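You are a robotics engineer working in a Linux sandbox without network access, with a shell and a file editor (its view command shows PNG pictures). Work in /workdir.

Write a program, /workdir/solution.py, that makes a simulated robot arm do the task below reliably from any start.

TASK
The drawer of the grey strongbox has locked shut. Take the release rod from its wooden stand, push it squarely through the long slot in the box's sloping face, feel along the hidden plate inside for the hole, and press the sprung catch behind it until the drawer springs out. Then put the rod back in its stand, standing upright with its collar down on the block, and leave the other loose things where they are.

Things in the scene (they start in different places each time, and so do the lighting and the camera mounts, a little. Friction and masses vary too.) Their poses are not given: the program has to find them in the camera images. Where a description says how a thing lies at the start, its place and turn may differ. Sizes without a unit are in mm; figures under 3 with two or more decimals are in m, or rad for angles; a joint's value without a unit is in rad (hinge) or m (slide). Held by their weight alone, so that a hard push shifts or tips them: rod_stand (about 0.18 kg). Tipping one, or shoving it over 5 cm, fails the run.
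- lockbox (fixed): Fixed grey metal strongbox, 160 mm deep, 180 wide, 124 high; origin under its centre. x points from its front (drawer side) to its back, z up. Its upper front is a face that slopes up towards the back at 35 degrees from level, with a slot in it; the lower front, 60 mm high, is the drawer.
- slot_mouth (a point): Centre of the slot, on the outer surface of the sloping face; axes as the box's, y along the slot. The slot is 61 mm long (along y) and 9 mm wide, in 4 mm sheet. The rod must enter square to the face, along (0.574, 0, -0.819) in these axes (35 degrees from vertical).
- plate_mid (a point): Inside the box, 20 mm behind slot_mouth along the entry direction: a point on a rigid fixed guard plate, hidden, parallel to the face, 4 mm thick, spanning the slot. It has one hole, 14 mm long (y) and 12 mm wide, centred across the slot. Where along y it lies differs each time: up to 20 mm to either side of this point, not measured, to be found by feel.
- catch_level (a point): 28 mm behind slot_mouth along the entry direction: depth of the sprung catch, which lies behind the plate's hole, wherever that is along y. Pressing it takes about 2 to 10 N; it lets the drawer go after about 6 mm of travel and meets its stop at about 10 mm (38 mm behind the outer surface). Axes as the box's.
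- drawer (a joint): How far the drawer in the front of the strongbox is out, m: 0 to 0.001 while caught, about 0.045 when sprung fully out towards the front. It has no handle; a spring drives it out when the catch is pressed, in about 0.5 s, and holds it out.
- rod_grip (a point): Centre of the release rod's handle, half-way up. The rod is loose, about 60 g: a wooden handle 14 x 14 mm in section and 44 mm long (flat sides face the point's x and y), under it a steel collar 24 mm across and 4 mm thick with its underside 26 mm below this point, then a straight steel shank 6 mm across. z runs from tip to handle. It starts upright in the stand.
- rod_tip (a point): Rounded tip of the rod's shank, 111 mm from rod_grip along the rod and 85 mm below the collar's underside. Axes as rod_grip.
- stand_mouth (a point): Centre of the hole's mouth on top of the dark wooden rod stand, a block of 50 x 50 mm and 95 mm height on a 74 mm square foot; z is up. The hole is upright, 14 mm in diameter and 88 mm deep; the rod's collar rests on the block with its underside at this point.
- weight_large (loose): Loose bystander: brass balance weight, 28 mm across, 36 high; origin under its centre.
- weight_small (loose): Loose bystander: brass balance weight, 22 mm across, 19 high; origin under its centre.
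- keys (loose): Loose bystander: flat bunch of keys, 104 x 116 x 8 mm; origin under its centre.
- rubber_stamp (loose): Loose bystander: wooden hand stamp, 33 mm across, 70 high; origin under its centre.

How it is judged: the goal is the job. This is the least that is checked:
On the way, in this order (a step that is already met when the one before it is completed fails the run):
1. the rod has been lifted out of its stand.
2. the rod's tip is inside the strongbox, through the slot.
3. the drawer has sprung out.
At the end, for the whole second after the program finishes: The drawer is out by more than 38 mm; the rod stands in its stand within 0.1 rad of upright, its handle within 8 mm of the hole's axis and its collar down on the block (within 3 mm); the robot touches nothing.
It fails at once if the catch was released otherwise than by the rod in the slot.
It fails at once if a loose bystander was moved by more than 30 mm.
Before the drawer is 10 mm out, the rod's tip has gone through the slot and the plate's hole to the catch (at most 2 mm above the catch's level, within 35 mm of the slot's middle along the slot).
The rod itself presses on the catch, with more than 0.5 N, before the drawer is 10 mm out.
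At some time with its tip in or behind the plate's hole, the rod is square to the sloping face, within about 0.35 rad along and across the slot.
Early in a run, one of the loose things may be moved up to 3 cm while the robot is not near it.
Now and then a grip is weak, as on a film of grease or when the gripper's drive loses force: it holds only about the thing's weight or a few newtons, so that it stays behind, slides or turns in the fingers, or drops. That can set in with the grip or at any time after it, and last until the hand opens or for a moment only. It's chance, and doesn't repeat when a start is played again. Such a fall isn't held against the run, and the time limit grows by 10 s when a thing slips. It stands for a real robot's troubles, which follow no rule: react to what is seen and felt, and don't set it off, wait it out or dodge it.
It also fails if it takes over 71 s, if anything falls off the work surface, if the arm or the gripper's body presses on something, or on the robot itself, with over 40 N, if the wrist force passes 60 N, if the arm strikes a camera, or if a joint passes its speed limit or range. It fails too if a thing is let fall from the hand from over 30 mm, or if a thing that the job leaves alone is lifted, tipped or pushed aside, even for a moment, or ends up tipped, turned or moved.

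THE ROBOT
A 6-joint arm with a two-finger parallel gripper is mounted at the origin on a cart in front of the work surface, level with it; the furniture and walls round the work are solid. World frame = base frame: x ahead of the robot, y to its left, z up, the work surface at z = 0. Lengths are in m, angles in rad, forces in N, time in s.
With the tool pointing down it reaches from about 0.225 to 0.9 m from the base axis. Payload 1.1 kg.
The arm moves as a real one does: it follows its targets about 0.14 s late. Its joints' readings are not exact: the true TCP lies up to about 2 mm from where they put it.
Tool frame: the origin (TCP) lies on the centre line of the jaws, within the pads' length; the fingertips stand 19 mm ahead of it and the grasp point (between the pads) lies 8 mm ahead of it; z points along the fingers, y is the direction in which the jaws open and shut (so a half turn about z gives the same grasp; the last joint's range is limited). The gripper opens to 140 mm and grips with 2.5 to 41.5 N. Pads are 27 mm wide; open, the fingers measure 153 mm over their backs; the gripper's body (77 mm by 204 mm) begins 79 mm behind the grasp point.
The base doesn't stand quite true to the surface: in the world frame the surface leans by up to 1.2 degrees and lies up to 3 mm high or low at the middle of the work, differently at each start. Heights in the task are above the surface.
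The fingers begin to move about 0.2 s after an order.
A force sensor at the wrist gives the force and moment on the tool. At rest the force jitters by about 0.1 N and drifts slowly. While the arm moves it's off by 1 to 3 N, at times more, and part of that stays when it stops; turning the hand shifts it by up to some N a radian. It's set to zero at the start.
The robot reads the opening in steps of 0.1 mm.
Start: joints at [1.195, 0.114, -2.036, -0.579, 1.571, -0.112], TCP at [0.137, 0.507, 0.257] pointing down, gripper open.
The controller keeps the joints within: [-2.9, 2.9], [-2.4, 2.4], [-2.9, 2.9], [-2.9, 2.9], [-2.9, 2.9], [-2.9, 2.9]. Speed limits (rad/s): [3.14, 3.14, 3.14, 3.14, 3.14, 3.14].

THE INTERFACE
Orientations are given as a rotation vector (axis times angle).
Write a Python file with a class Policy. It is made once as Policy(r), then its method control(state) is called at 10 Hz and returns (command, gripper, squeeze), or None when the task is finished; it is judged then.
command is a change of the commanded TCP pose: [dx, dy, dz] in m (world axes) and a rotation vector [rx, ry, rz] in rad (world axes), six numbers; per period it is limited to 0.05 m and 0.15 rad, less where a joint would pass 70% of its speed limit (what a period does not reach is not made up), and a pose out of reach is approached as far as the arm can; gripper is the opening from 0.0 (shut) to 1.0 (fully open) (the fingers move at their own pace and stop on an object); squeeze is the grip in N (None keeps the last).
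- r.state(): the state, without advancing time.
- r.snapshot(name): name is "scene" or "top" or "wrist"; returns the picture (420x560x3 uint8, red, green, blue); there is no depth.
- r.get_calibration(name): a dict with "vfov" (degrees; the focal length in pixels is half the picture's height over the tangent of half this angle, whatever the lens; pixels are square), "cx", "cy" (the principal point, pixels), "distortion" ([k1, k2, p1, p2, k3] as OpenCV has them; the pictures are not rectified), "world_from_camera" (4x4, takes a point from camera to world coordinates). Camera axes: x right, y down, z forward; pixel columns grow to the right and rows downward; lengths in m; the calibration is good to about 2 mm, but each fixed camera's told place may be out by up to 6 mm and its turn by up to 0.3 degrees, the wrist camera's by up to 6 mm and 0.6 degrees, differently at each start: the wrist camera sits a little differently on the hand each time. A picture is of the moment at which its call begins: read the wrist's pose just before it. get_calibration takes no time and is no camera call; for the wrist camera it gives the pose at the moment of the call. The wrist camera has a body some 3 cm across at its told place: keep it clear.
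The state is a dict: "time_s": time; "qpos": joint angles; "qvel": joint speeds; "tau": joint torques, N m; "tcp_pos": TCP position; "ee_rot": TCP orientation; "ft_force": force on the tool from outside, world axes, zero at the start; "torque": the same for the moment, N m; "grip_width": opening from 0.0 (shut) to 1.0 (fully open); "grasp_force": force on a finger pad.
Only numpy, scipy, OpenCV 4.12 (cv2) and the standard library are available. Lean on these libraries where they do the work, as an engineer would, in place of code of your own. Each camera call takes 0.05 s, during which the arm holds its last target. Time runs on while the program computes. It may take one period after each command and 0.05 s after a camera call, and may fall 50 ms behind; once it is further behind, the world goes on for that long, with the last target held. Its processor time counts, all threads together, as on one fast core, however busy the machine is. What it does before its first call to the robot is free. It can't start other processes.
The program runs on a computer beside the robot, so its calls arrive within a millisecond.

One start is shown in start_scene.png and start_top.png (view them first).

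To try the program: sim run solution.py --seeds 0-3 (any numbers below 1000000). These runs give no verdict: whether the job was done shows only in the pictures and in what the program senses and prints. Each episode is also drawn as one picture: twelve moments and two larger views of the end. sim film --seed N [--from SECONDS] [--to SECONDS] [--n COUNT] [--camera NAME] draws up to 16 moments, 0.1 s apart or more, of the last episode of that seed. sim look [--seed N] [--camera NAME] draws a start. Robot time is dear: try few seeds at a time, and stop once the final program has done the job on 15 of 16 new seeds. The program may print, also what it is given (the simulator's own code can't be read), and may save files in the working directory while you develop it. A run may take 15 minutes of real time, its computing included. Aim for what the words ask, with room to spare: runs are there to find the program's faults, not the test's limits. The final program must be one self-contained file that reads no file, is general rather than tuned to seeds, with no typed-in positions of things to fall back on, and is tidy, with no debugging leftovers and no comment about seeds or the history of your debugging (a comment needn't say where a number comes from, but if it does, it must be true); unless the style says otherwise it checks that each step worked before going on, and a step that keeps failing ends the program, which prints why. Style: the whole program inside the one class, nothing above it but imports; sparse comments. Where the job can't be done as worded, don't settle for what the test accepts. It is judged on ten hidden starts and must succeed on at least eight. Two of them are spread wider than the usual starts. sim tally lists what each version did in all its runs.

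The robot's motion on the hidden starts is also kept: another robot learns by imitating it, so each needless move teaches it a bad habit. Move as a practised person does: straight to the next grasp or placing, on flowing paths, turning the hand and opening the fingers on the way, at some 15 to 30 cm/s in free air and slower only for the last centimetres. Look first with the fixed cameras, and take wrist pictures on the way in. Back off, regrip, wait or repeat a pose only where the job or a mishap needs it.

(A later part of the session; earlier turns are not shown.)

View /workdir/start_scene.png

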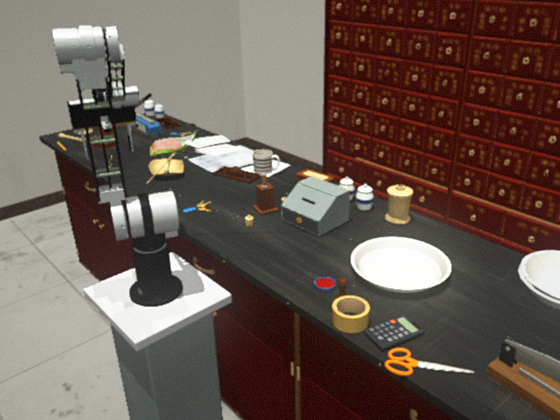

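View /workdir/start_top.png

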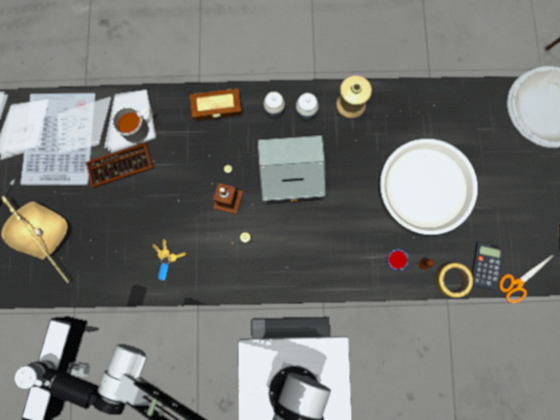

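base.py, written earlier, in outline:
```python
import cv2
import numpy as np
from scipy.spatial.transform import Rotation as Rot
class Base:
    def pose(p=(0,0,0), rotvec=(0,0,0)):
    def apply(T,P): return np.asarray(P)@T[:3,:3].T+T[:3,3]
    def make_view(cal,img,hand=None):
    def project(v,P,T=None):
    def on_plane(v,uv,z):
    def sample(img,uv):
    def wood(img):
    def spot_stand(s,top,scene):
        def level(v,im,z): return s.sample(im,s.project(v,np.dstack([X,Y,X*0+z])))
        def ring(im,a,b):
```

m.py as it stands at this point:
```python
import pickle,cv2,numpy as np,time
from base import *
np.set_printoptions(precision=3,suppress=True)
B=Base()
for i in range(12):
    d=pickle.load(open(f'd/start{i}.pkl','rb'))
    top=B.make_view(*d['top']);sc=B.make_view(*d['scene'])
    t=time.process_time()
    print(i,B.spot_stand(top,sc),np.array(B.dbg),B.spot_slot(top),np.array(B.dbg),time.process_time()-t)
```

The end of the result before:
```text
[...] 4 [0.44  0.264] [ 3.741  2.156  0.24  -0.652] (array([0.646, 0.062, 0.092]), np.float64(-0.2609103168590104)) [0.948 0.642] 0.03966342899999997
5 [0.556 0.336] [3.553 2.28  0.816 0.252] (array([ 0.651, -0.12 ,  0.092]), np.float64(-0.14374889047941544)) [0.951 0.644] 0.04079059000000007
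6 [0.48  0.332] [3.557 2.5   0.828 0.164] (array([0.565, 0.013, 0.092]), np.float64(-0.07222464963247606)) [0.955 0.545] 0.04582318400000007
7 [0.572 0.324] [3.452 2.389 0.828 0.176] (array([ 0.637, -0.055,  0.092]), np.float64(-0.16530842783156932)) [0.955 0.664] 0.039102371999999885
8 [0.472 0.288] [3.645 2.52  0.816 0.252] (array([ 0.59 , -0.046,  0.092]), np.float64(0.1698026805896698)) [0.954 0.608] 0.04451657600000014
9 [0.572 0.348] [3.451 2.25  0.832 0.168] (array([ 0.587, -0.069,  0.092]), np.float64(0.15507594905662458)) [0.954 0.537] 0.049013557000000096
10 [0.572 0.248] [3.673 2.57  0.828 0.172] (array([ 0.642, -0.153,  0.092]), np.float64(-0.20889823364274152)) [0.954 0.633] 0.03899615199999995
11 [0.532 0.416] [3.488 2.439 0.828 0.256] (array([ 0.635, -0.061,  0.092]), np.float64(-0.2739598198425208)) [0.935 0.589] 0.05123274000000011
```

```bash
cd /workdir; cat > logwrap.txt <<'E'


import pickle as _pk, hashlib as _hl, time as _tm
_P = Policy
class _R:
    def __init__(s, r): s.r = r; s.log = {'snaps': [], 'ticks': []}
    def state(s): return s.r.state()
    def get_calibration(s, n): return s.r.get_calibration(n)
    def snapshot(s, n):
        st = s.r.state(); c = s.r.get_calibration(n); im = s.r.snapshot(n)
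        s.log['snaps'].append((n, st, c, im)); return im
class Policy:
    def __init__(s, r):
        s.r = _R(r)
        s.id = _hl.md5(np.array(r.get_calibration('top')['world_from_camera']).tobytes()).hexdigest()[:6]
        print('HASH', s.id)
        s.p = _P(s.r)
    def control(s, st):
        t = _tm.process_time(); out = None
        try:
            out = s.p.control(st)
            if out is not None and 'inject' in globals(): out = inject(s, st, out)
        finally:
            s.r.log['ticks'].append((st, out, getattr(s.p, 'cmd', np.eye(4)).copy(), _tm.process_time() - t, s.where()))
            if out is None or (st['time_s'] > 69 and not hasattr(s, 'dumped')) or np.linalg.norm(st['ft_force'])>45:
                s.dumped = 1
                _pk.dump(s.r.log, open(f'd/r_{s.id}.pkl', 'wb'))
        return out
    def where(s):
        g = getattr(s.p, 'job', None); o = []
        while g is not None and getattr(g, 'gi_frame', None) is not None:
            o.append(g.gi_code.co_name); g = g.gi_yieldfrom
        return '/'.join(o[1:])
E
cat > go.py <<'E'
import sys,subprocess,re,os
src,seeds=sys.argv[1:3]
open('dev_run.py','w').write(open(src).read()+open('logwrap.txt').read()+(open(sys.argv[3]).read() if len(sys.argv)>3 else ''))
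o=subprocess.run(['sim','run','dev_run.py','--seeds',seeds],capture_output=True,text=True); o=o.stdout+o.stderr
for l in o.splitlines():
    m=re.match(r'seed (\d+)',l)
    if m: s=m[1]
    m=re.search(r'HASH (\w+)',l)
    if m:
        if os.path.exists(f'd/r_{m[1]}.pkl'): os.replace(f'd/r_{m[1]}.pkl',f'd/run{s}.pkl')
    else: print(l)
E
cp base.py probe1.py; cat >> probe1.py <<'E'
class Policy(Base):
    def __init__(s,r):
        s.r=r; st=r.state(); s.cmd=s.pose(st['tcp_pos'],st['ee_rot']); s.open=1.; s.job=s.run()
    def control(s,st):
        s.st=st
        T=next(s.job,None)
        if T is None: return None
        d=np.r_[T[:3,3]-s.cmd[:3,3],Rot.from_matrix(T[:3,:3]@s.cmd[:3,:3].T).as_rotvec()]; s.cmd=T
        return d,s.open,35.
    def look(s,n): return s.make_view(s.r.get_calibration(n),s.r.snapshot(n))
    def move(s,T,n,snap=3):
        A=s.cmd.copy(); rv=Rot.from_matrix(T[:3,:3]@A[:3,:3].T).as_rotvec()
        for i in range(1,n+1):
            u=(1-np.cos(np.pi*i/n))/2
            X=np.eye(4); X[:3,:3]=Rot.from_rotvec(rv*u).as_matrix()@A[:3,:3]; X[:3,3]=A[:3,3]+u*(T[:3,3]-A[:3,3])
            if i%snap==0: s.look('wrist')
            yield X
    def run(s):
        top=s.look('top'); sc=s.look('scene'); s.look('wrist')
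        p=s.spot_stand(top,sc); c,yaw=s.spot_slot(top)
        down=s.pose(rotvec=(np.pi,0,0))
        G=lambda z: s.pose([*p,z])@down
        s.open=.4
        yield from s.move(G(.19),21)
        yield from s.move(G(.19),6)
        yield from s.move(G(.124),12)
        yield from s.move(G(.124),3)
        s.open=0
        yield from s.move(G(.124),15)
        yield from s.move(G(.26),12)
        S=s.pose(c,(0,0,yaw))@s.pose(rotvec=(0,-np.radians(35),0))@down
        yield from s.move(S@s.pose((0,0,-.18)),24)
        yield from s.move(S@s.pose((0,0,-.13)),9)
        yield from s.move(s.cmd,9)
E
python3 go.py probe1.py 0-2
```

```text
seed 0: ran (14.4 s)
  peaks (forces smoothed over 0.04 s; joint_speed as a share of its limit): {'wrist_N': 1.53, 'joint_speed': 0.26}
  printed:
seed 1: ran (14.4 s)
  peaks (forces smoothed over 0.04 s; joint_speed as a share of its limit): {'wrist_N': 1.57, 'joint_speed': 0.25}
  printed:
seed 2: ran (14.4 s)
  peaks (forces smoothed over 0.04 s; joint_speed as a share of its limit): {'wrist_N': 1.44, 'joint_speed': 0.26}
  printed:
seed 0 drawn, picture: /workdir/pics/film_15_0.png
seed 1 drawn, picture: /workdir/pics/film_15_1.png
seed 2 drawn, picture: /workdir/pics/film_15_2.png
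3 run
```

```bash
cd /workdir; cat > u.py <<'E'
import pickle,cv2,numpy as np,time,sys
from scipy.spatial.transform import Rotation as Rot
np.set_printoptions(precision=2,suppress=True,linewidth=200)
def grid(ims,n):
    ims=list(ims)
    while len(ims)%n: ims.append(ims[0]*0)
    return np.vstack([np.hstack(ims[i:i+n]) for i in range(0,len(ims),n)])
def load(s): return pickle.load(open(f'd/run{s}.pkl','rb'))
def save(im,n='a'): cv2.imwrite(f'pics/{n}.png',np.ascontiguousarray(im[...,::-1]))
def zoom(im,k): return cv2.resize(im,None,fx=k,fy=k,interpolation=cv2.INTER_CUBIC)
E
cat > tr.py <<'E'
from u import *
L=load(sys.argv[1]); a,b=map(float,sys.argv[2:4]); k=int(sys.argv[4]) if len(sys.argv)>4 else 1
f=lambda v,w=6,p=1:' '.join(f'{x:{w}.{p}f}' for x in v)
for st,out,cmd,dt,w in L['ticks'][::k]:
    if a<=st['time_s']<=b:
        R=Rot.from_rotvec(st['ee_rot']).as_matrix()
        print(f"{st['time_s']:5.2f} p",f(st['tcp_pos']*1e3),'|e',f(R.T@(cmd[:3,3]-st['tcp_pos'])*1e3,5),'|r',f(Rot.from_matrix(R.T@cmd[:3,:3]).as_rotvec()*1e3,4,0),'|F',f(R.T@st['ft_force'],5),'|M',f(R.T@st['torque'],5,2),f"|{st['grip_width']*140:5.1f} {st['grasp_force']:4.1f} {dt*1e3:3.0f}",w)
E
python3 tr.py 0 0 20
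cat > m.py <<'E'
from u import *
L=load(0);W=[s for s in L['snaps'] if s[0]=='wrist'];print(len(W))
save(grid([W[i][3] for i in [3,4,5,6,9,11,14,19,23,26,28,31,33,37]],4))
save(grid([zoom([s for s in load(k)['snaps'] if s[0]=='wrist'][i][3][150:330,190:330],4) for k in range(3) for i in [9,14,23,37]],4),'b')
E
python3 m.py
```

View /workdir/pics/a.png

View /workdir/pics/b.png

```text
 0.00 p  136.6  506.2  256.7 |e  -0.3   2.6   0.4 |r    0    0    7 |F   0.0   0.0   0.0 |M -0.00  0.00 -0.00 |140.0  0.0  64 move
 0.25 p  136.6  506.1  256.7 |e  -1.1  10.5   1.5 |r    0    0   29 |F  -0.1  -0.3  -0.0 |M  0.02  0.01  0.00 |140.0  0.0   0 move
 0.35 p  138.4  505.8  256.8 |e  -2.4  21.6   3.4 |r    0   -1   59 |F   0.8  -0.7  -0.5 |M  0.05 -0.01 -0.00 |140.0  0.0   4 move
 0.50 p  146.2  503.3  256.2 |e  -3.1  31.1   5.2 |r    0   -2   86 |F   0.1  -0.7  -0.2 |M  0.03  0.01 -0.01 |116.3  0.0   0 move
 0.60 p  155.6  499.8  255.0 |e  -2.9  43.3   7.2 |r    0   -3  119 |F  -0.3  -1.2   0.0 |M  0.05 -0.02 -0.00 | 94.8  0.0   0 move
 0.70 p  170.4  494.2  253.3 |e  -1.1  53.6   9.1 |r    0   -4  147 |F  -0.4  -1.3  -0.2 |M  0.03 -0.01 -0.01 | 73.0  0.0   1 move
 0.85 p  194.5  484.8  249.5 |e   3.0  56.9   9.5 |r    0   -3  157 |F  -0.7  -0.1  -0.2 |M  0.04 -0.01 -0.00 | 56.9  0.0   0 move
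 0.95 p  213.5  477.8  246.8 |e   7.4  68.3  11.3 |r    0   -4  189 |F  -1.0  -0.6   0.6 |M  0.06 -0.01  0.01 | 56.2  0.0   0 move
 1.05 p  238.6  468.1  242.9 |e  13.9  74.5  12.1 |r   -0   -3  208 |F   0.3  -0.3  -0.5 |M  0.01  0.00  0.01 | 56.0  0.0   3 move
 1.20 p  274.1  453.2  236.1 |e  21.8  69.0  10.2 |r    1    0  199 |F   1.0  -0.2   0.6 |M  0.05 -0.01 -0.01 | 56.0  0.0   0 move
 1.30 p  299.1  443.9  232.8 |e  29.9  75.5  12.0 |r    0   -1  222 |F  -1.1  -0.9   0.2 |M  0.04 -0.01  0.01 | 56.0  0.0   0 move
 1.40 p  329.9  432.4  228.3 |e  37.4  74.6  12.4 |r    0   -1  227 |F   1.2  -0.8   0.6 |M -0.02 -0.00 -0.01 | 56.0  0.0   2 move
 1.55 p  370.9  416.1  221.4 |e  40.8  60.8  10.3 |r    1    0  201 |F   0.2  -0.4  -0.0 |M  0.00  0.00  0.00 | 56.0  0.0   0 move
 1.65 p  396.9  406.3  218.1 |e  47.9  60.8  11.4 |r    1   -1  210 |F   0.8  -0.2  -1.2 |M -0.00 -0.01  0.01 | 56.0  0.0   0 move
 1.75 p  427.4  394.8  213.7 |e  50.7  54.1  11.1 |r    1   -1  202 |F   0.8  -0.0   0.4 |M -0.03  0.02 -0.00 | 56.0  0.0   2 move
 1.90 p  465.4  379.8  207.2 |e  45.3  38.2   8.3 |r    1   -0  163 |F   0.7   1.2   0.3 |M -0.05 -0.01 -0.01 | 56.0  0.0   0 move
 2.00 p  487.6  371.6  204.6 |e  46.3  34.5   8.9 |r    0   -2  157 |F   0.5   1.1  -0.4 |M -0.04  0.01  0.00 | 56.0  0.0   0 move
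 2.10 p  511.7  362.5  201.1 |e  41.8  27.0   7.9 |r   -0   -3  136 |F   0.7   1.0  -0.8 |M -0.05  0.05  0.02 | 56.0  0.0   2 move
 2.25 p  538.7  351.6  196.2 |e  29.8  15.6   4.8 |r    0   -1   93 |F   1.1   1.2  -0.4 |M -0.04  0.03  0.01 | 56.0  0.0   0 move
 2.35 p  552.3  346.9  194.8 |e  24.4  11.9   4.5 |r    0   -2   74 |F   1.0   1.1   0.3 |M -0.07  0.04  0.01 | 56.0  0.0   1 move
 2.45 p  565.3  342.4  193.2 |e  14.4   7.0   3.2 |r   -0   -3   44 |F   1.2   0.6   0.3 |M -0.05  0.08  0.01 | 56.0  0.0   4 move
 2.60 p  576.2  338.1  191.0 |e   3.7   2.1   1.0 |r    0   -2   12 |F   1.1   1.5   0.2 |M -0.06  0.06  0.01 | 56.0  0.0   0 move
 2.70 p  578.8  337.2  190.8 |e   1.2   1.2   0.8 |r    0   -2    4 |F   1.1   0.9   0.4 |M -0.09  0.06  0.01 | 56.0  0.0   0 move
 2.80 p  579.7  337.0  191.0 |e   0.3   1.0   1.0 |r   -0   -2    1 |F   1.2   1.2   0.3 |M -0.05  0.05 -0.00 | 56.0  0.0   2 move
 2.95 p  579.9  337.0  191.0 |e   0.1   1.0   1.0 |r   -0   -2    1 |F   0.9   1.1   0.1 |M -0.04  0.04  0.00 | 56.0  0.0   0 move
 3.05 p  580.0  336.9  190.9 |e  -0.0   0.9   0.9 |r    0   -2    0 |F   1.0   1.2   0.1 |M -0.06  0.04  0.03 | 56.0  0.0   0 move
 3.15 p  580.1  336.8  190.8 |e  -0.1   0.8   0.8 |r    0   -2    0 |F   1.1   1.2   0.4 |M -0.05  0.04  0.02 | 56.0  0.0   3 move
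 3.30 p  580.2  336.7  190.8 |e  -0.2   0.7   1.9 |r    0   -2    0 |F   1.1   1.2   0.2 |M -0.05  0.06  0.01 | 56.0  0.0   0 move
 3.40 p  580.2  336.7  190.7 |e  -0.2   0.7   5.1 |r    0   -2    0 |F   0.9   1.2  -0.0 |M -0.06  0.04  0.00 | 56.0  0.0   0 move
 3.50 p  580.3  336.7  190.0 |e  -0.3   0.7   9.7 |r    1   -1   -0 |F   0.9   1.0   0.2 |M -0.07  0.02  0.01 | 56.0  0.0   3 move
 3.65 p  580.8  336.9  187.1 |e  -0.8   0.9  13.6 |r   -0   -3   -0 |F   0.8   1.2   0.1 |M -0.06  0.04  0.02 | 56.0  0.0   0 move
 3.75 p  580.7  336.9  183.1 |e  -0.8   0.9  17.5 |r   -0   -3   -0 |F   1.1   1.1   0.0 |M -0.05  0.03  0.02 | 56.0  0.0   0 move
 3.85 p  580.5  336.8  176.6 |e  -0.6   0.8  19.6 |r   -0   -3   -0 |F   1.4   1.3  -0.4 |M -0.06  0.04  0.02 | 56.0  0.0   2 move
 4.00 p  580.0  336.5  166.3 |e  -0.0   0.5  17.8 |r    1   -1   -0 |F   0.4   0.8   0.1 |M -0.04  0.02  0.02 | 56.0  0.0   0 move
 4.10 p  580.5  336.8  160.4 |e  -0.5   0.8  19.9 |r   -0   -3   -0 |F   1.2   1.5  -0.3 |M -0.06  0.04  0.01 | 56.0  0.0   0 move
 4.20 p  580.4  336.7  152.2 |e  -0.4   0.7  18.6 |r    0   -2   -0 |F   1.5   1.6  -0.6 |M -0.05  0.04  0.00 | 56.0  0.0   2 move
 4.35 p  579.9  336.5  141.3 |e   0.1   0.5  12.9 |r    1   -0   -0 |F   0.9   1.6   0.6 |M -0.06  0.04  0.01 | 56.0  0.0   0 move
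 4.45 p  580.4  336.7  136.7 |e  -0.4   0.7  11.6 |r    0   -2   -0 |F   1.4   0.9   0.2 |M -0.05  0.05  0.02 | 56.0  0.0   0 move
 4.55 p  580.3  336.7  131.3 |e  -0.3   0.7   7.3 |r    0   -2   -0 |F   1.5   0.7   0.3 |M -0.05  0.06  0.01 | 56.0  0.0   4 move
 4.70 p  580.1  336.6  126.1 |e  -0.1   0.6   2.1 |r    1   -1   -0 |F   0.8   1.2   0.0 |M -0.05  0.04  0.02 | 56.0  0.0   0 move
 4.80 p  580.3  336.7  125.3 |e  -0.3   0.7   1.3 |r    0   -2   -0 |F   1.1   1.1   0.1 |M -0.05  0.05  0.02 | 56.0  0.0   0 move
 4.90 p  580.3  336.7  125.1 |e  -0.4   0.7   1.1 |r    0   -2   -0 |F   1.1   1.1   0.0 |M -0.05  0.05  0.01 | 56.0  0.0   2 move
 5.05 p  580.4  336.7  125.0 |e  -0.4   0.7   1.0 |r    0   -3   -0 |F   0.9   1.2  -0.1 |M -0.06  0.05  0.00 | 56.0  0.0   0 move
 5.15 p  580.3  336.7  124.9 |e  -0.3   0.7   0.9 |r    0   -2   -0 |F   0.8   1.2   0.1 |M -0.06  0.05  0.01 | 56.0  0.0   0 move
 5.25 p  580.3  336.7  124.8 |e  -0.3   0.7   0.8 |r    0   -2   -0 |F   0.8   1.5  -0.1 |M -0.06  0.04  0.01 | 56.0  0.0   2 move
 5.40 p  580.3  336.7  124.8 |e  -0.3   0.7   0.8 |r    0   -2   -0 |F   0.9   1.1   0.1 |M -0.05  0.04  0.02 | 32.3  0.0   0 move
 5.50 p  580.4  336.6  124.8 |e  -0.4   0.6   0.8 |r    0   -2   -0 |F   0.5   1.2  -1.2 |M  0.00 -0.04 -0.00 | 17.7 35.0   0 move
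 5.60 p  580.4  336.6  124.8 |e  -0.4   0.6   0.8 |r    0   -3   -0 |F   0.9   1.5  -0.6 |M -0.06  0.04  0.02 | 17.7 35.0   3 move
 5.75 p  580.5  336.7  124.9 |e  -0.5   0.7   0.9 |r    0   -3   -0 |F   1.0   1.4  -1.2 |M -0.08  0.04  0.01 | 14.1 39.2   0 move
 5.85 p  580.5  336.7  124.9 |e  -0.5   0.7   0.9 |r    0   -3   -0 |F   1.0   1.4  -1.3 |M -0.05  0.03  0.01 | 14.1 39.2   0 move
 5.95 p  580.5  336.7  124.9 |e  -0.5   0.7   0.9 |r    0   -3   -0 |F   1.1   1.3  -1.2 |M -0.06  0.03  0.01 | 14.1 39.2   3 move
 6.10 p  580.5  336.7  124.9 |e  -0.5   0.7   0.9 |r    0   -3   -0 |F   1.0   1.2  -1.4 |M -0.05  0.03  0.01 | 14.1 39.2   0 move
 6.20 p  580.5  336.7  124.9 |e  -0.5   0.7   0.9 |r    0   -3   -0 |F   1.1   1.3  -1.3 |M -0.04  0.05  0.01 | 14.1 39.2   0 move
 6.30 p  580.5  336.7  124.9 |e  -0.5   0.7   0.9 |r    0   -3   -0 |F   1.0   1.3  -1.3 |M -0.05  0.03  0.00 | 14.1 39.2   3 move
 6.45 p  580.5  336.7  124.9 |e  -0.5   0.7   0.9 |r    0   -3   -0 |F   1.0   1.3  -1.3 |M -0.06  0.05  0.01 | 14.1 39.2   0 move
 6.55 p  580.5  336.7  124.9 |e  -0.5   0.7   0.9 |r    0   -3   -0 |F   1.1   1.4  -1.3 |M -0.06  0.03  0.00 | 14.1 39.2   0 move
 6.65 p  580.5  336.7  124.9 |e  -0.5   0.7   0.9 |r    0   -3   -0 |F   1.0   1.4  -1.1 |M -0.06  0.03  0.00 | 14.1 39.2   1 move
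 6.80 p  580.5  336.7  124.9 |e  -0.5   0.7  -1.4 |r    0   -3   -0 |F   1.0   1.3  -1.5 |M -0.05  0.03  0.01 | 14.1 39.2   0 move
 6.90 p  580.5  336.7  124.9 |e  -0.4   0.7  -8.2 |r    0   -3   -0 |F   0.9   1.5  -1.4 |M -0.06  0.02  0.01 | 14.1 39.2   0 move
 7.00 p  579.7  336.3  125.1 |e   0.3   0.3 -18.9 |r    1   -0   -0 |F   1.0   1.0   1.1 |M -0.05  0.05  0.01 | 14.1 39.1   2 move
 7.15 p  579.4  336.2  131.7 |e   0.6   0.2 -26.3 |r    2    1   -0 |F   1.3   0.8   0.5 |M -0.05  0.05  0.01 | 14.1 39.1   0 move
 7.25 p  579.5  336.2  140.2 |e   0.5   0.3 -34.2 |r    2    1   -0 |F   0.8   0.9   2.1 |M -0.06  0.06  0.01 | 14.1 39.1   0 move
 7.35 p  580.0  336.4  153.6 |e   0.1   0.5 -38.4 |r    1   -1   -0 |F   1.7   1.2   0.5 |M -0.06  0.05  0.02 | 14.1 39.1   4 move
 7.50 p  580.9  336.9  174.8 |e  -0.7   0.8 -34.8 |r   -1   -5   -0 |F   1.2   0.9   0.4 |M -0.03  0.06 -0.00 | 14.1 39.1   0 move
 7.60 p  580.0  336.4  186.9 |e   0.0   0.5 -39.1 |r    1   -1   -0 |F   1.0   1.0   1.9 |M -0.05  0.04  0.00 | 14.1 39.1   0 move
 7.70 p  580.2  336.5  203.7 |e  -0.1   0.6 -36.4 |r    1   -1   -0 |F   0.9   0.8   1.5 |M -0.06  0.04 -0.00 | 14.1 39.1   4 move
 7.85 p  580.9  336.9  226.0 |e  -0.8   0.8 -24.9 |r   -1   -5   -0 |F   1.6   1.0   0.2 |M -0.06  0.07  0.01 | 14.1 39.1   0 move
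 7.95 p  580.0  336.5  235.7 |e  -0.0   0.5 -21.9 |r    1   -1   -0 |F   0.7   1.0   0.8 |M -0.06  0.03  0.02 | 14.1 39.1   0 move
 8.05 p  580.3  336.6  247.0 |e  -0.3   0.6 -13.0 |r    0   -2   -0 |F   1.0   0.7   1.1 |M -0.07  0.05  0.01 | 14.1 39.1   2 move
 8.20 p  580.6  336.8  257.8 |e  -1.0   2.7  -2.1 |r   -1   -1    1 |F   0.9   1.1   0.3 |M -0.04  0.03  0.02 | 14.1 39.1   0 move
 8.30 p  580.2  336.6  259.4 |e  -1.5   8.0  -0.2 |r   -1    8    5 |F   1.2   1.1   0.7 |M -0.05  0.03  0.01 | 14.1 39.1   0 move
 8.40 p  580.1  335.4  260.5 |e  -3.0  16.1   1.2 |r   -3   19   10 |F   1.1   1.0   0.4 |M -0.02  0.03 -0.00 | 14.1 39.1   3 move
 8.55 p  579.0  329.5  260.3 |e  -4.1  22.9   1.7 |r   -4   29   14 |F   1.2   0.8   0.9 |M  0.00  0.04  0.02 | 14.1 39.1   0 move
 8.65 p  577.9  322.5  259.9 |e  -5.7  31.9   2.0 |r   -6   41   20 |F   1.2   1.8   1.4 |M  0.02  0.04 -0.00 | 14.1 39.1   0 move
 8.75 p  575.8  311.1  259.3 |e  -6.7  39.5   2.3 |r   -8   51   25 |F   2.0   0.4   0.6 |M  0.00  0.03  0.01 | 14.1 39.1   3 move
 8.90 p  572.3  292.5  258.8 |e  -6.5  42.5   2.7 |r   -8   56   27 |F   1.1   1.1   0.9 |M -0.02 -0.01  0.01 | 14.1 39.1   0 move
 9.00 p  570.2  277.9  258.2 |e  -8.0  51.9   3.2 |r  -11   68   33 |F   1.2   1.3  -0.1 |M  0.02 -0.03  0.01 | 14.1 39.1   0 move
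 9.10 p  566.7  258.0  257.1 |e  -8.1  57.9   3.3 |r  -12   76   37 |F   0.5   1.1   0.7 |M -0.01 -0.04  0.01 | 14.1 39.1   2 move
 9.25 p  561.1  229.2  255.9 |e  -6.5  56.3   3.5 |r  -12   76   36 |F   1.2   0.5   0.5 |M  0.02 -0.09  0.01 | 14.1 39.1   0 move
 9.35 p  558.2  209.0  255.2 |e  -7.5  64.5   4.0 |r  -14   84   41 |F   1.7   0.5   0.9 |M  0.01 -0.09  0.02 | 14.1 39.1   0 move
 9.45 p  553.6  183.5  253.8 |e  -6.8  67.8   4.1 |r  -15   89   44 |F   1.5   0.8  -0.1 |M -0.03 -0.13  0.01 | 14.1 39.1   2 move
 9.60 p  546.8  148.9  252.0 |e  -4.3  61.7   4.0 |r  -13   83   39 |F   2.6   1.1  -0.2 |M  0.03 -0.20  0.01 | 14.1 39.1   0 move
 9.70 p  543.6  126.1  251.6 |e  -4.8  67.4   4.7 |r  -15   87   43 |F   1.4   0.2   0.8 |M  0.02 -0.17  0.00 | 14.1 39.1   0 move
 9.80 p  538.7   98.8  250.0 |e  -3.6  67.3   4.7 |r  -15   88   43 |F   1.1   0.7   0.3 |M -0.01 -0.23 -0.00 | 14.1 39.1   2 move
 9.95 p  531.7   63.5  247.8 |e  -1.2  57.5   4.3 |r  -11   77   36 |F   0.2   0.2   1.1 |M  0.00 -0.30  0.01 | 14.1 39.1   0 move
10.05 p  528.6   41.7  247.7 |e  -1.6  59.7   5.1 |r  -13   77   38 |F   0.8  -0.4   0.8 |M  0.01 -0.27  0.00 | 14.1 39.1   0 move
10.15 p  524.0   16.8  246.9 |e  -0.9  56.3   5.6 |r  -12   72   35 |F   0.5  -0.1   1.3 |M -0.04 -0.31  0.01 | 14.1 39.1   2 move
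10.30 p  517.9  -13.6  245.0 |e   0.5  44.4   4.9 |r   -8   58   27 |F   1.3   1.2   0.6 |M  0.00 -0.36  0.00 | 14.1 39.1   0 move
10.40 p  515.3  -31.1  245.1 |e  -0.0  42.9   5.5 |r   -9   53   27 |F   0.8   0.6  -0.1 |M -0.03 -0.35  0.01 | 14.1 39.1   0 move
10.50 p  511.8  -49.9  244.0 |e   0.3  36.8   5.0 |r   -7   45   23 |F   1.8   1.6   0.1 |M -0.07 -0.38  0.00 | 14.1 39.1   2 move
10.65 p  507.6  -71.0  242.3 |e   0.8  24.6   3.6 |r   -3   31   14 |F   1.7   1.4   0.7 |M -0.04 -0.41  0.01 | 14.1 39.1   0 move
10.75 p  506.0  -81.5  242.5 |e  -0.0  19.7   3.6 |r   -3   22   12 |F   1.4   2.0   0.0 |M -0.05 -0.42  0.02 | 14.1 39.1   0 move
10.85 p  504.2  -91.2  241.9 |e  -0.3  11.8   2.8 |r   -1   12    7 |F   0.6   2.0   0.9 |M -0.06 -0.43  0.01 | 14.1 39.1   3 move
11.00 p  502.7  -99.5  240.7 |e  -0.4   3.4   2.8 |r    1    2    1 |F   1.0   1.2   1.2 |M -0.07 -0.45  0.01 | 14.1 39.1   0 move
11.10 p  502.6 -101.4  240.6 |e  -0.7   1.5   6.7 |r    1   -1    0 |F   1.1   1.7   0.8 |M -0.07 -0.43  0.01 | 14.1 39.1   0 move
11.20 p  503.0 -102.1  239.5 |e  -0.5   1.0  12.2 |r    0   -3    0 |F   0.7   1.0   0.4 |M -0.06 -0.43 -0.00 | 14.1 39.1   3 move
11.35 p  504.9 -102.7  235.0 |e   0.4   1.0  15.5 |r   -0   -1    0 |F   0.7   1.3   0.2 |M -0.05 -0.46  0.00 | 14.1 39.1   0 move
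11.45 p  508.0 -103.7  231.5 |e  -0.4   0.9  19.5 |r   -0   -2    0 |F   0.8   1.5   0.8 |M -0.03 -0.44  0.00 | 14.1 39.1   0 move
11.55 p  512.2 -105.1  225.4 |e  -0.5   0.8  20.1 |r   -0   -2    0 |F   1.0   1.2   0.5 |M -0.04 -0.44  0.01 | 14.1 39.1   2 move
11.70 p  517.8 -107.0  215.8 |e   0.3   0.6  15.5 |r   -0    0    0 |F   1.0   1.6   0.5 |M -0.05 -0.45  0.01 | 14.1 39.1   0 move
11.80 p  521.5 -108.2  211.5 |e  -0.5   0.5  14.0 |r    0   -2   -0 |F   1.3   1.2   0.2 |M -0.04 -0.43  0.02 | 14.1 39.1   0 move
11.90 p  525.1 -109.5  206.0 |e  -0.5   0.3   8.8 |r    0   -2   -0 |F   1.5   1.4   1.1 |M -0.06 -0.42  0.01 | 14.1 39.1   3 move
12.05 p  528.3 -110.6  200.5 |e  -0.1   0.2   2.4 |r    1   -1   -1 |F   0.7   1.2   1.0 |M -0.05 -0.44  0.01 | 14.1 39.1   0 move
12.15 p  529.3 -111.0  199.7 |e  -0.4   0.2   1.2 |r    1   -2   -1 |F   1.3   1.2   0.8 |M -0.05 -0.43  0.02 | 14.1 39.1   0 move
12.25 p  529.6 -110.9  199.5 |e  -0.6   0.3   0.9 |r    1   -2   -1 |F   1.1   1.0   0.6 |M -0.05 -0.45 -0.01 | 14.1 39.1   2 move
12.40 p  529.8 -110.7  199.6 |e  -0.7   0.6   0.9 |r    0   -3   -0 |F   0.9   1.1   0.3 |M -0.05 -0.44  0.00 | 14.1 39.1   0 move
12.50 p  529.8 -110.6  199.5 |e  -0.6   0.7   0.8 |r    0   -3   -0 |F   1.2   1.1   0.5 |M -0.05 -0.44 -0.01 | 14.1 39.1   0 move
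12.60 p  529.8 -110.6  199.4 |e  -0.6   0.7   0.7 |r    0   -2   -0 |F   1.3   1.0   0.6 |M -0.06 -0.43  0.00 | 14.1 39.1   2 move
12.75 p  529.8 -110.5  199.3 |e  -0.5   0.7   0.6 |r    0   -2    0 |F   1.0   1.2   0.4 |M -0.05 -0.45  0.00 | 14.1 39.1   0 move
12.85 p  529.8 -110.5  199.3 |e  -0.5   0.7   0.6 |r    0   -2    0 |F   1.0   1.1   0.5 |M -0.03 -0.42 -0.00 | 14.1 39.1   0 move
12.95 p  529.8 -110.5  199.2 |e  -0.5   0.7   0.6 |r    0   -2    0 |F   0.9   1.1   0.5 |M -0.05 -0.43  0.00 | 14.1 39.1   2 move
13.10 p  529.8 -110.5  199.2 |e  -0.5   0.7   0.6 |r    0   -2    0 |F   1.0   1.1   0.7 |M -0.05 -0.45  0.00 | 14.1 39.1   0 
38
```

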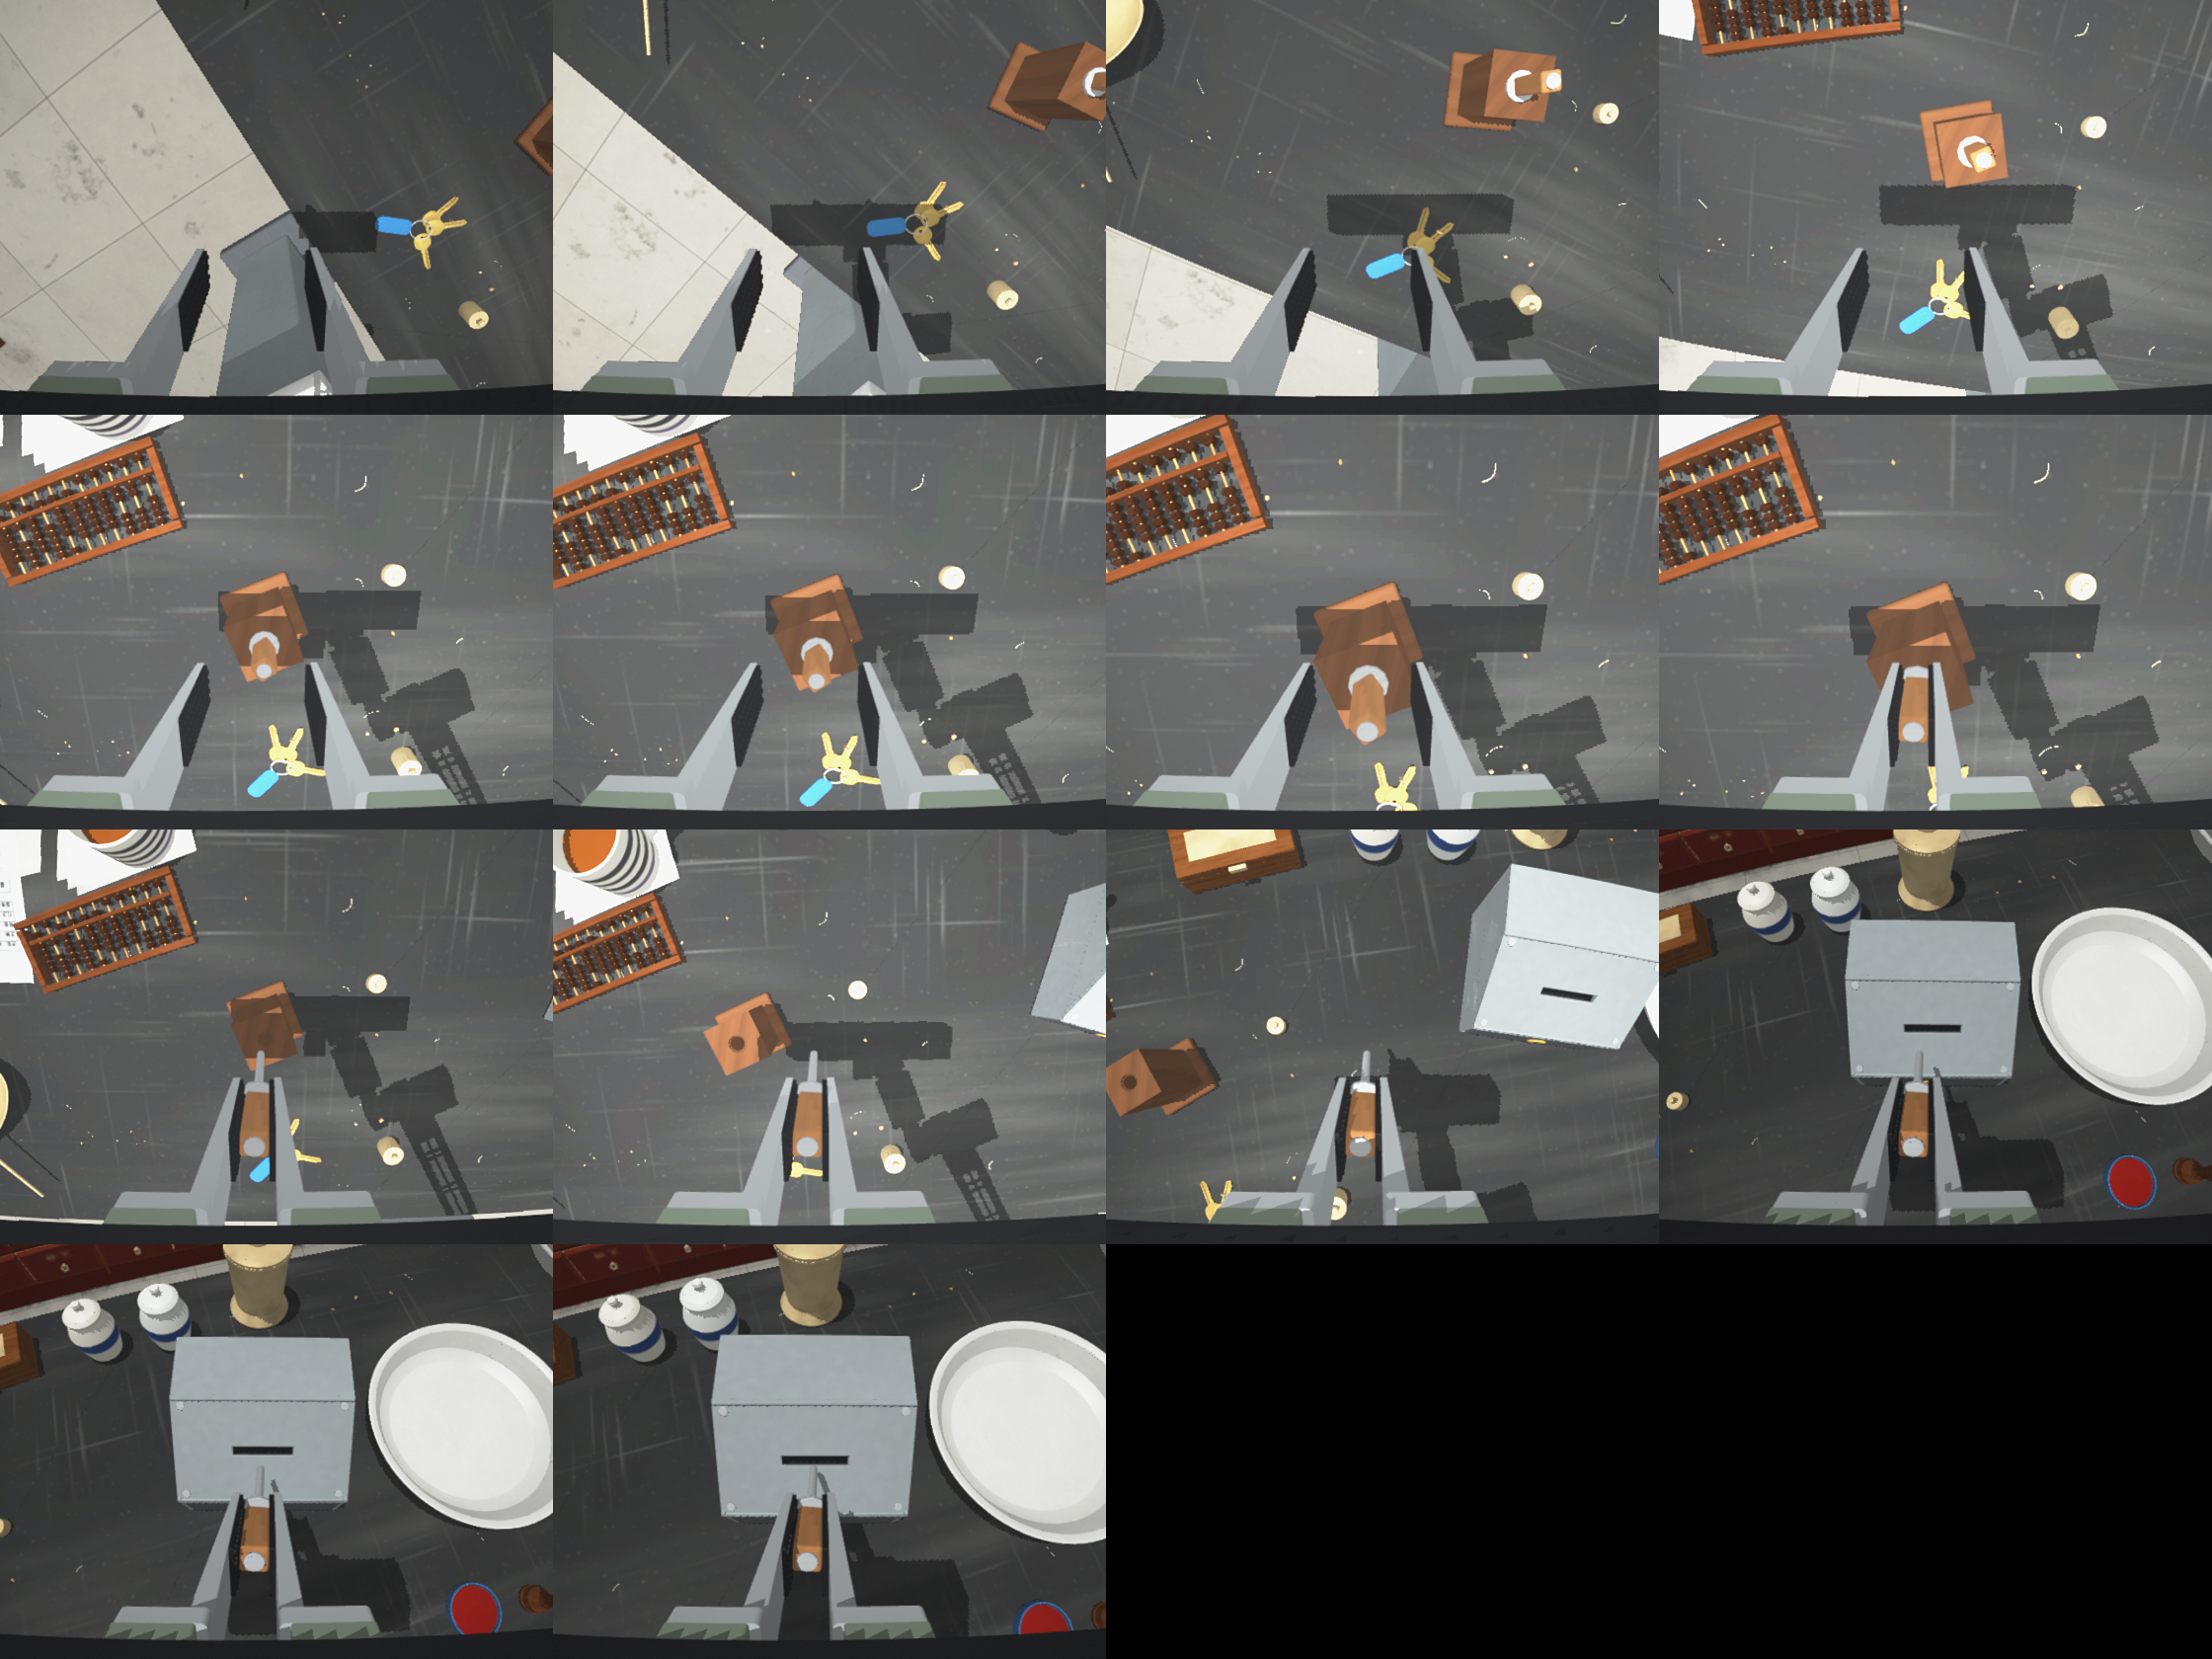

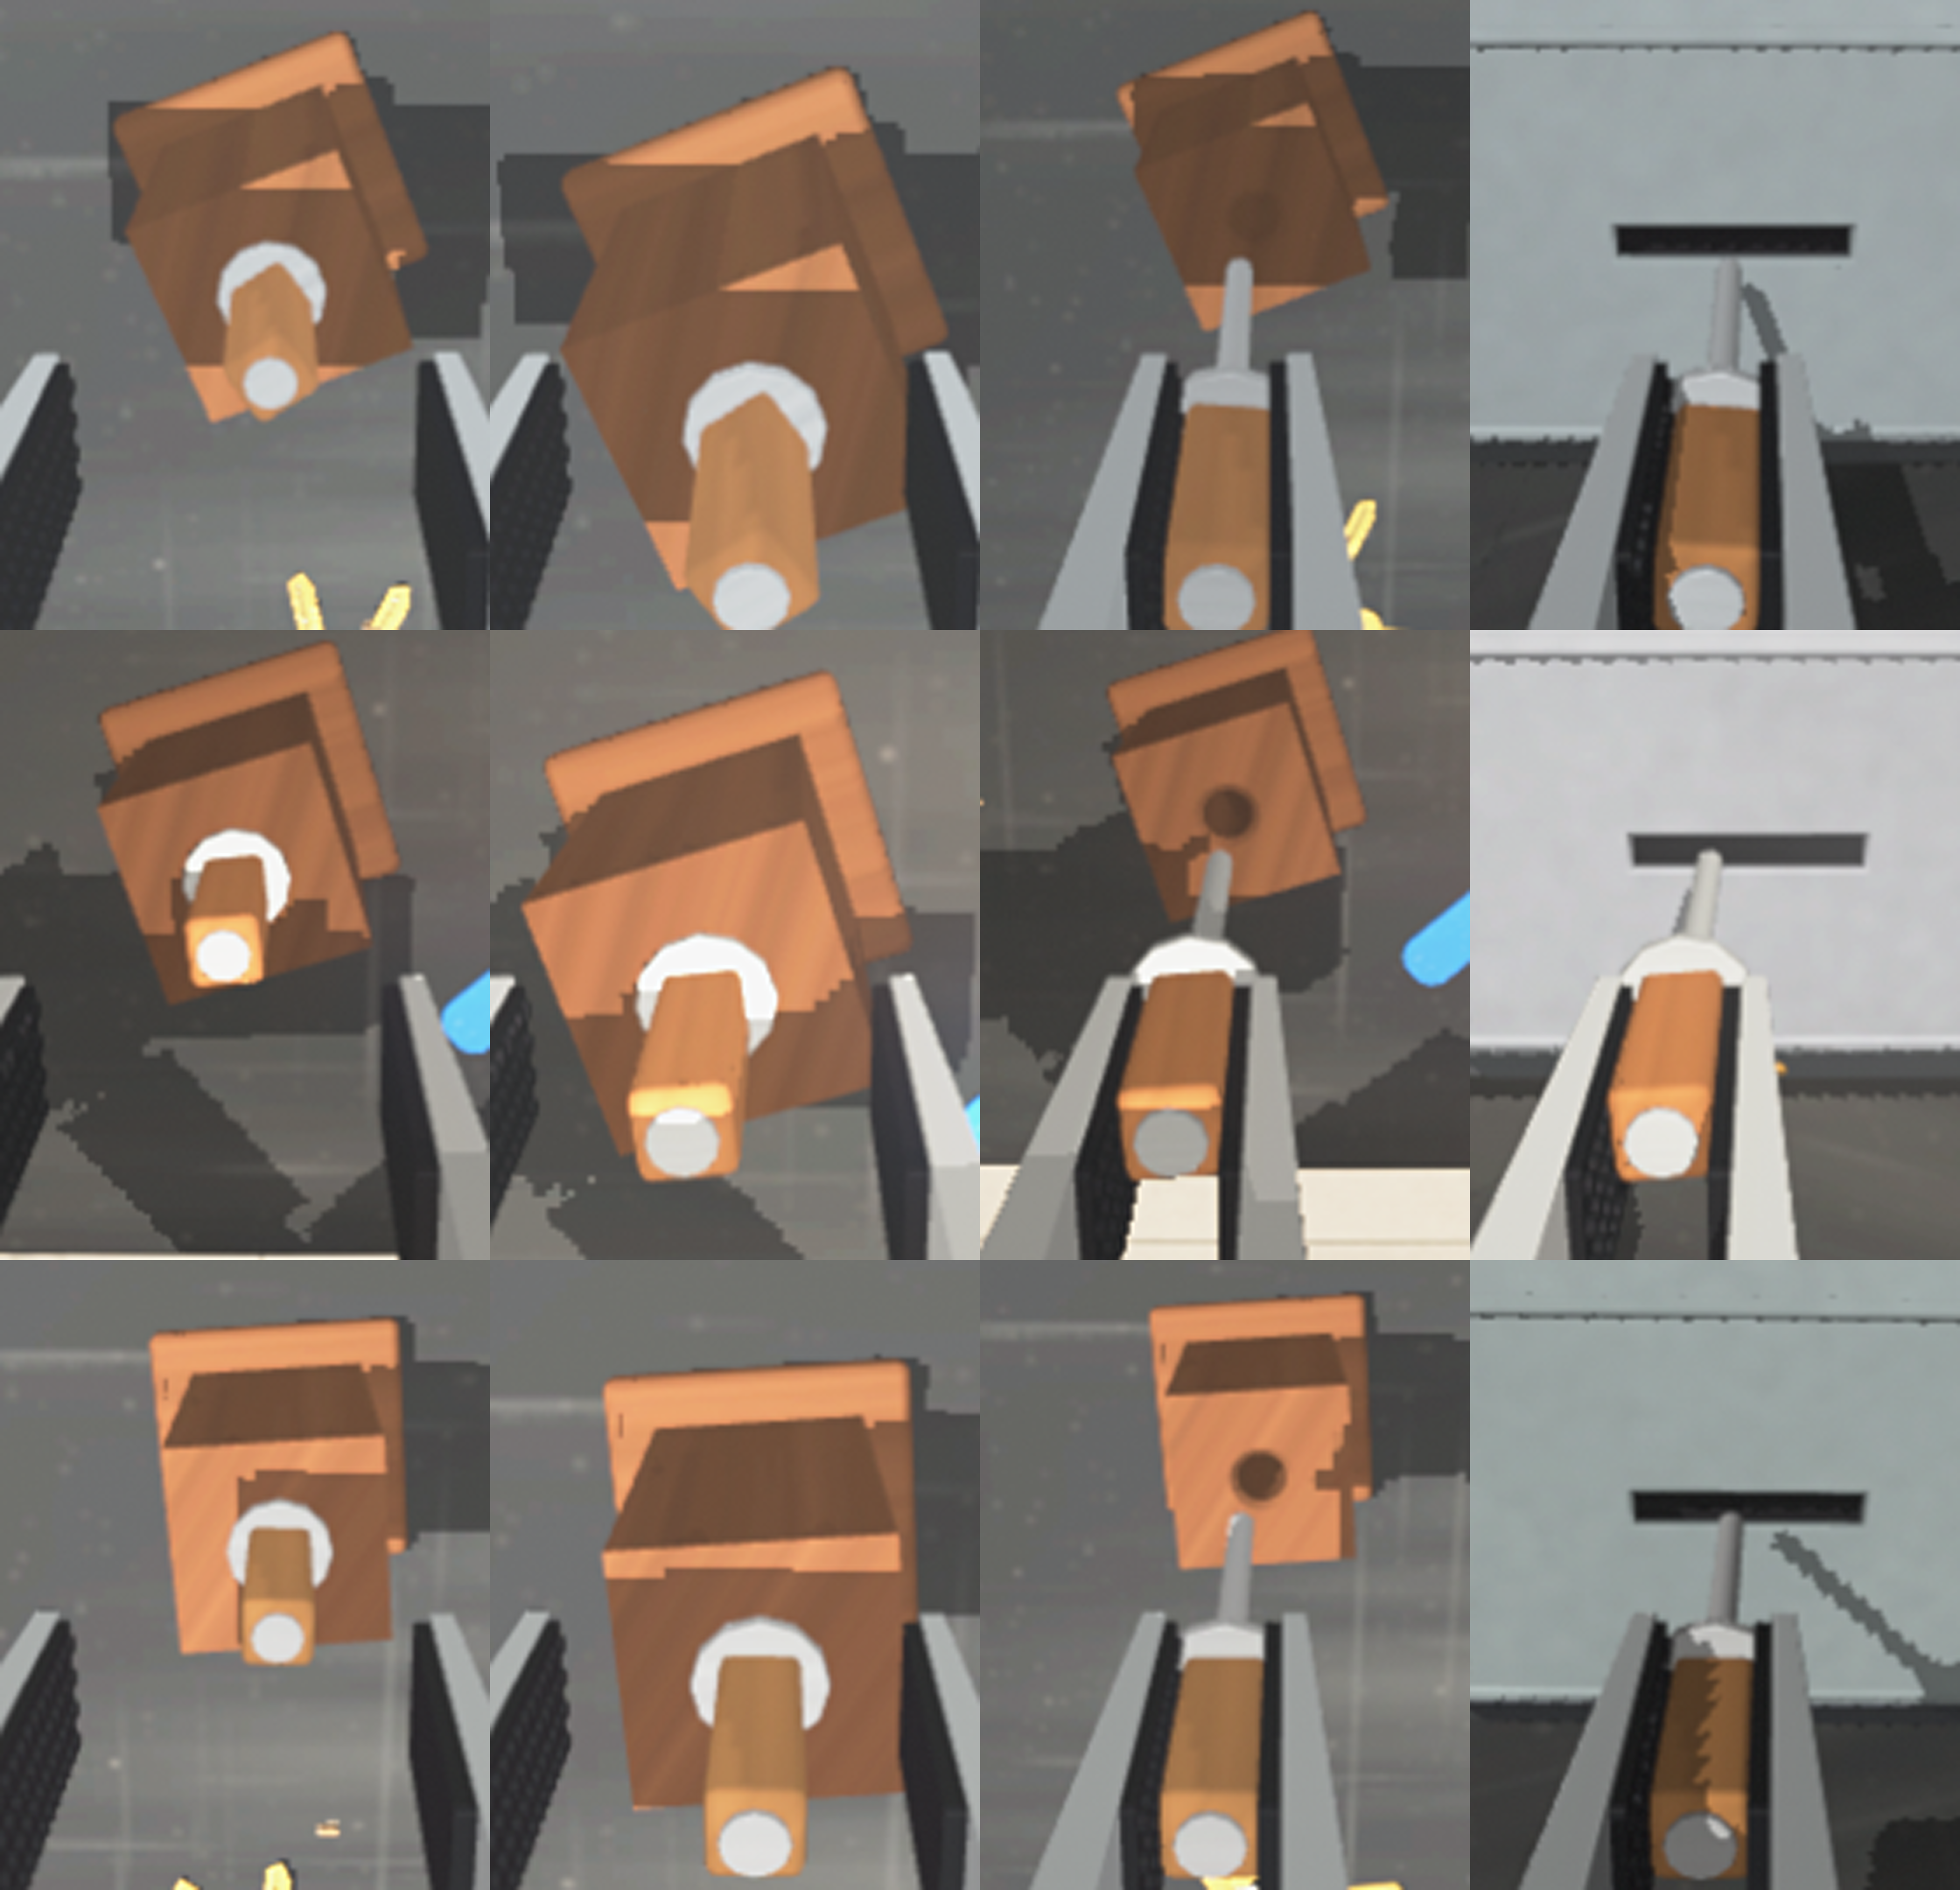

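```bash
cd /workdir; cat > vis.py <<'E'
from base import *
from scipy.optimize import least_squares
class Vis(Base):
    @staticmethod
    def brick(xs,ys,zs): return np.array([(x,y,z) for x in xs for y in ys for z in zs],float)
    @staticmethod
    def drum(r,zs,n=20):
        a=np.arange(n)*2*np.pi/n
        return np.vstack([np.c_[r*np.cos(a),r*np.sin(a),np.full(n,z)] for z in zs])
    def channels(s,v):
        im=v['img']; r,g,b=cv2.split(im)
        v['wood']=3*(r-b)/(r+b+20); v['steel']=-v['wood']
        v['light']=np.sqrt((r+g+b)/3)/4; v['dark']=-v['light']; return v
    def outline(s,v,parts):
        """parts: list of (vertices, channel, indices of hiding parts)"""
        uv=[s.project(v,p[0]) for p in parts]
        hulls=[cv2.convexHull(q.astype(np.float32),returnPoints=False)[:,0] for q in uv]
        rows=[]; first=0; allv=np.vstack(uv)
        for k,(P,ch,hide) in enumerate(parts):
            if ch:
                a=hulls[k]+first; b=np.roll(a,-1)
                L=np.linalg.norm(allv[b]-allv[a],axis=1); cum=np.r_[0,np.cumsum(L)]
                d=np.arange(.5,cum[-1],max(2,cum[-1]/120)); e=np.searchsorted(cum,d)-1
                t=(d-cum[e])/L[e]; a,b=a[e],b[e]
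                p=allv[a]+t[:,None]*(allv[b]-allv[a])
                ok=((p>3)&(p<[556,365])).all(1)
                for h in hide:
                    poly=uv[h][hulls[h]].astype(np.float32)
                    ok&=np.array([cv2.pointPolygonTest(poly,q,True)<-1.5 for q in p],bool)
                rows.append(np.c_[a,b,t,np.full(len(t),k)][ok])
            first+=len(P)
        rows=np.vstack(rows); a,b,k=rows[:,[0,1,3]].astype(int).T; t=rows[:,2:3]
        d=allv[b]-allv[a]; n=d[:,::-1]*[1,-1]/np.linalg.norm(d,axis=1,keepdims=True)
        return a,b,t,k,allv[a]+t*d,n
    def edges(s,v,parts,reach):
        a,b,t,k,p,n=s.outline(v,parts)
        off=np.arange(-reach-1.5,reach+1.6,.5)
        prof=np.zeros((len(p),len(off)),np.float32)
        for i in set(k): prof[k==i]=s.sample(v[parts[i][1]],p[k==i,None]+n[k==i,None]*off[:,None])
        g=prof[:,:-4]-prof[:,4:]; off=off[2:-2]
        peak=(g[:,1:-1]>=g[:,:-2])&(g[:,1:-1]>g[:,2:])
        sc=np.minimum(g[:,1:-1],.5)*peak*np.exp(-.5*(off[1:-1]/reach)**2)
        j=sc.argmax(1)+1; i=np.arange(len(p))
        l,c,r=g[i,j-1],g[i,j],g[i,j+1]
        shift=off[j]+.25*np.clip((l-r)/np.minimum(l-2*c+r,-1e-6),-1,1)
        w=np.clip((c-.06)/.15,0,1)*(sc.max(1)>0)
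        return a,b,t,k,p+n*shift[:,None],n,w,shift
    def fit(s,v,model,sigma,reaches=(6,3,2),x=None):
        sigma=np.array(sigma); x=np.zeros(len(sigma)) if x is None else np.array(x,float)
        for reach in reaches:
            a,b,t,k,q,n,w,_=s.edges(v,model(x),reach)
            def miss(x):
                uv=s.project(v,np.vstack([p[0] for p in model(x)]))
                return ((uv[a]+t*(uv[b]-uv[a])-q)*n).sum(1)
            c=reach/4
            def res(x):
                e=miss(x); return np.r_[w*c*np.sign(e)*np.sqrt(np.log1p((e/c)**2)),x/sigma]
            x=least_squares(res,x,x_scale=sigma,method='lm',ftol=1e-3,max_nfev=6*len(x)).x
        good=(abs(miss(x))<1)&(w>.3)
        return x,{i:good[k==i].mean() for i in set(k.tolist())}
def draw(B,v,parts,k=4,box=None):
    a,b,t,kk,q,n,w,sh=B.edges(v,parts,2); p=q-n*sh[:,None]
    im=cv2.resize(v['img'].astype(np.uint8),None,fx=k,fy=k,interpolation=cv2.INTER_CUBIC)
    for pp,ww,ss in zip(p,w,sh): cv2.circle(im,tuple(((pp+.5)*k-.5).round().astype(int).tolist()),1,(0,255,0) if ww>.3 and abs(ss)<1 else (255,0,0),-1)
    if box is None: return im
    if len(box)==2:
        c=np.clip(((p.min(0)+p.max(0))/2).astype(int),np.array(box)//2,[560-box[0]//2,420-box[1]//2]); box=(c[0]-box[0]//2,c[1]-box[1]//2,*box)
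    x,y,W,H=box; return im[y*k:(y+H)*k,x*k:(x+W)*k]
E
cat > m.py <<'E'
from u import *; from vis import *
B=Vis()
V=[]
for i in range(12):
    d=pickle.load(open(f'd/start{i}.pkl','rb')); v=B.channels(B.make_view(*d['wrist']))
    v['T']=np.linalg.inv(B.pose(d['state']['tcp_pos'],d['state']['ee_rot']))@v['T']; V.append(v)
for i,pts in ((0,[(162,350),(378,130),(408,280),(208,540)]),(1,[(113,1052-720),(345,843-720),(373,990-720),(160,1245-720)])):
    v=V[i]; uv=np.array(pts)/4+[40,220]
    x=cv2.undistortPoints(uv.reshape(-1,1,2),v['K'],v['dist'])[:,0]; d=np.c_[x,np.ones(4)]@v['T'][:3,:3].T
    print((v['T'][:3,3]+d*((-.071-v['T'][1,3])/d[:,1:2]))*1e3)
E
python3 m.py
```

```text
[[  7.14 -71.   -39.59]
 [  7.45 -71.    15.99]
 [-18.49 -71.    18.8 ]
 [-17.48 -71.   -38.98]]
[[ 13.39 -71.   -46.16]
 [ 12.6  -71.     6.63]
 [-10.81 -71.     8.35]
 [ -9.74 -71.   -45.88]]
```

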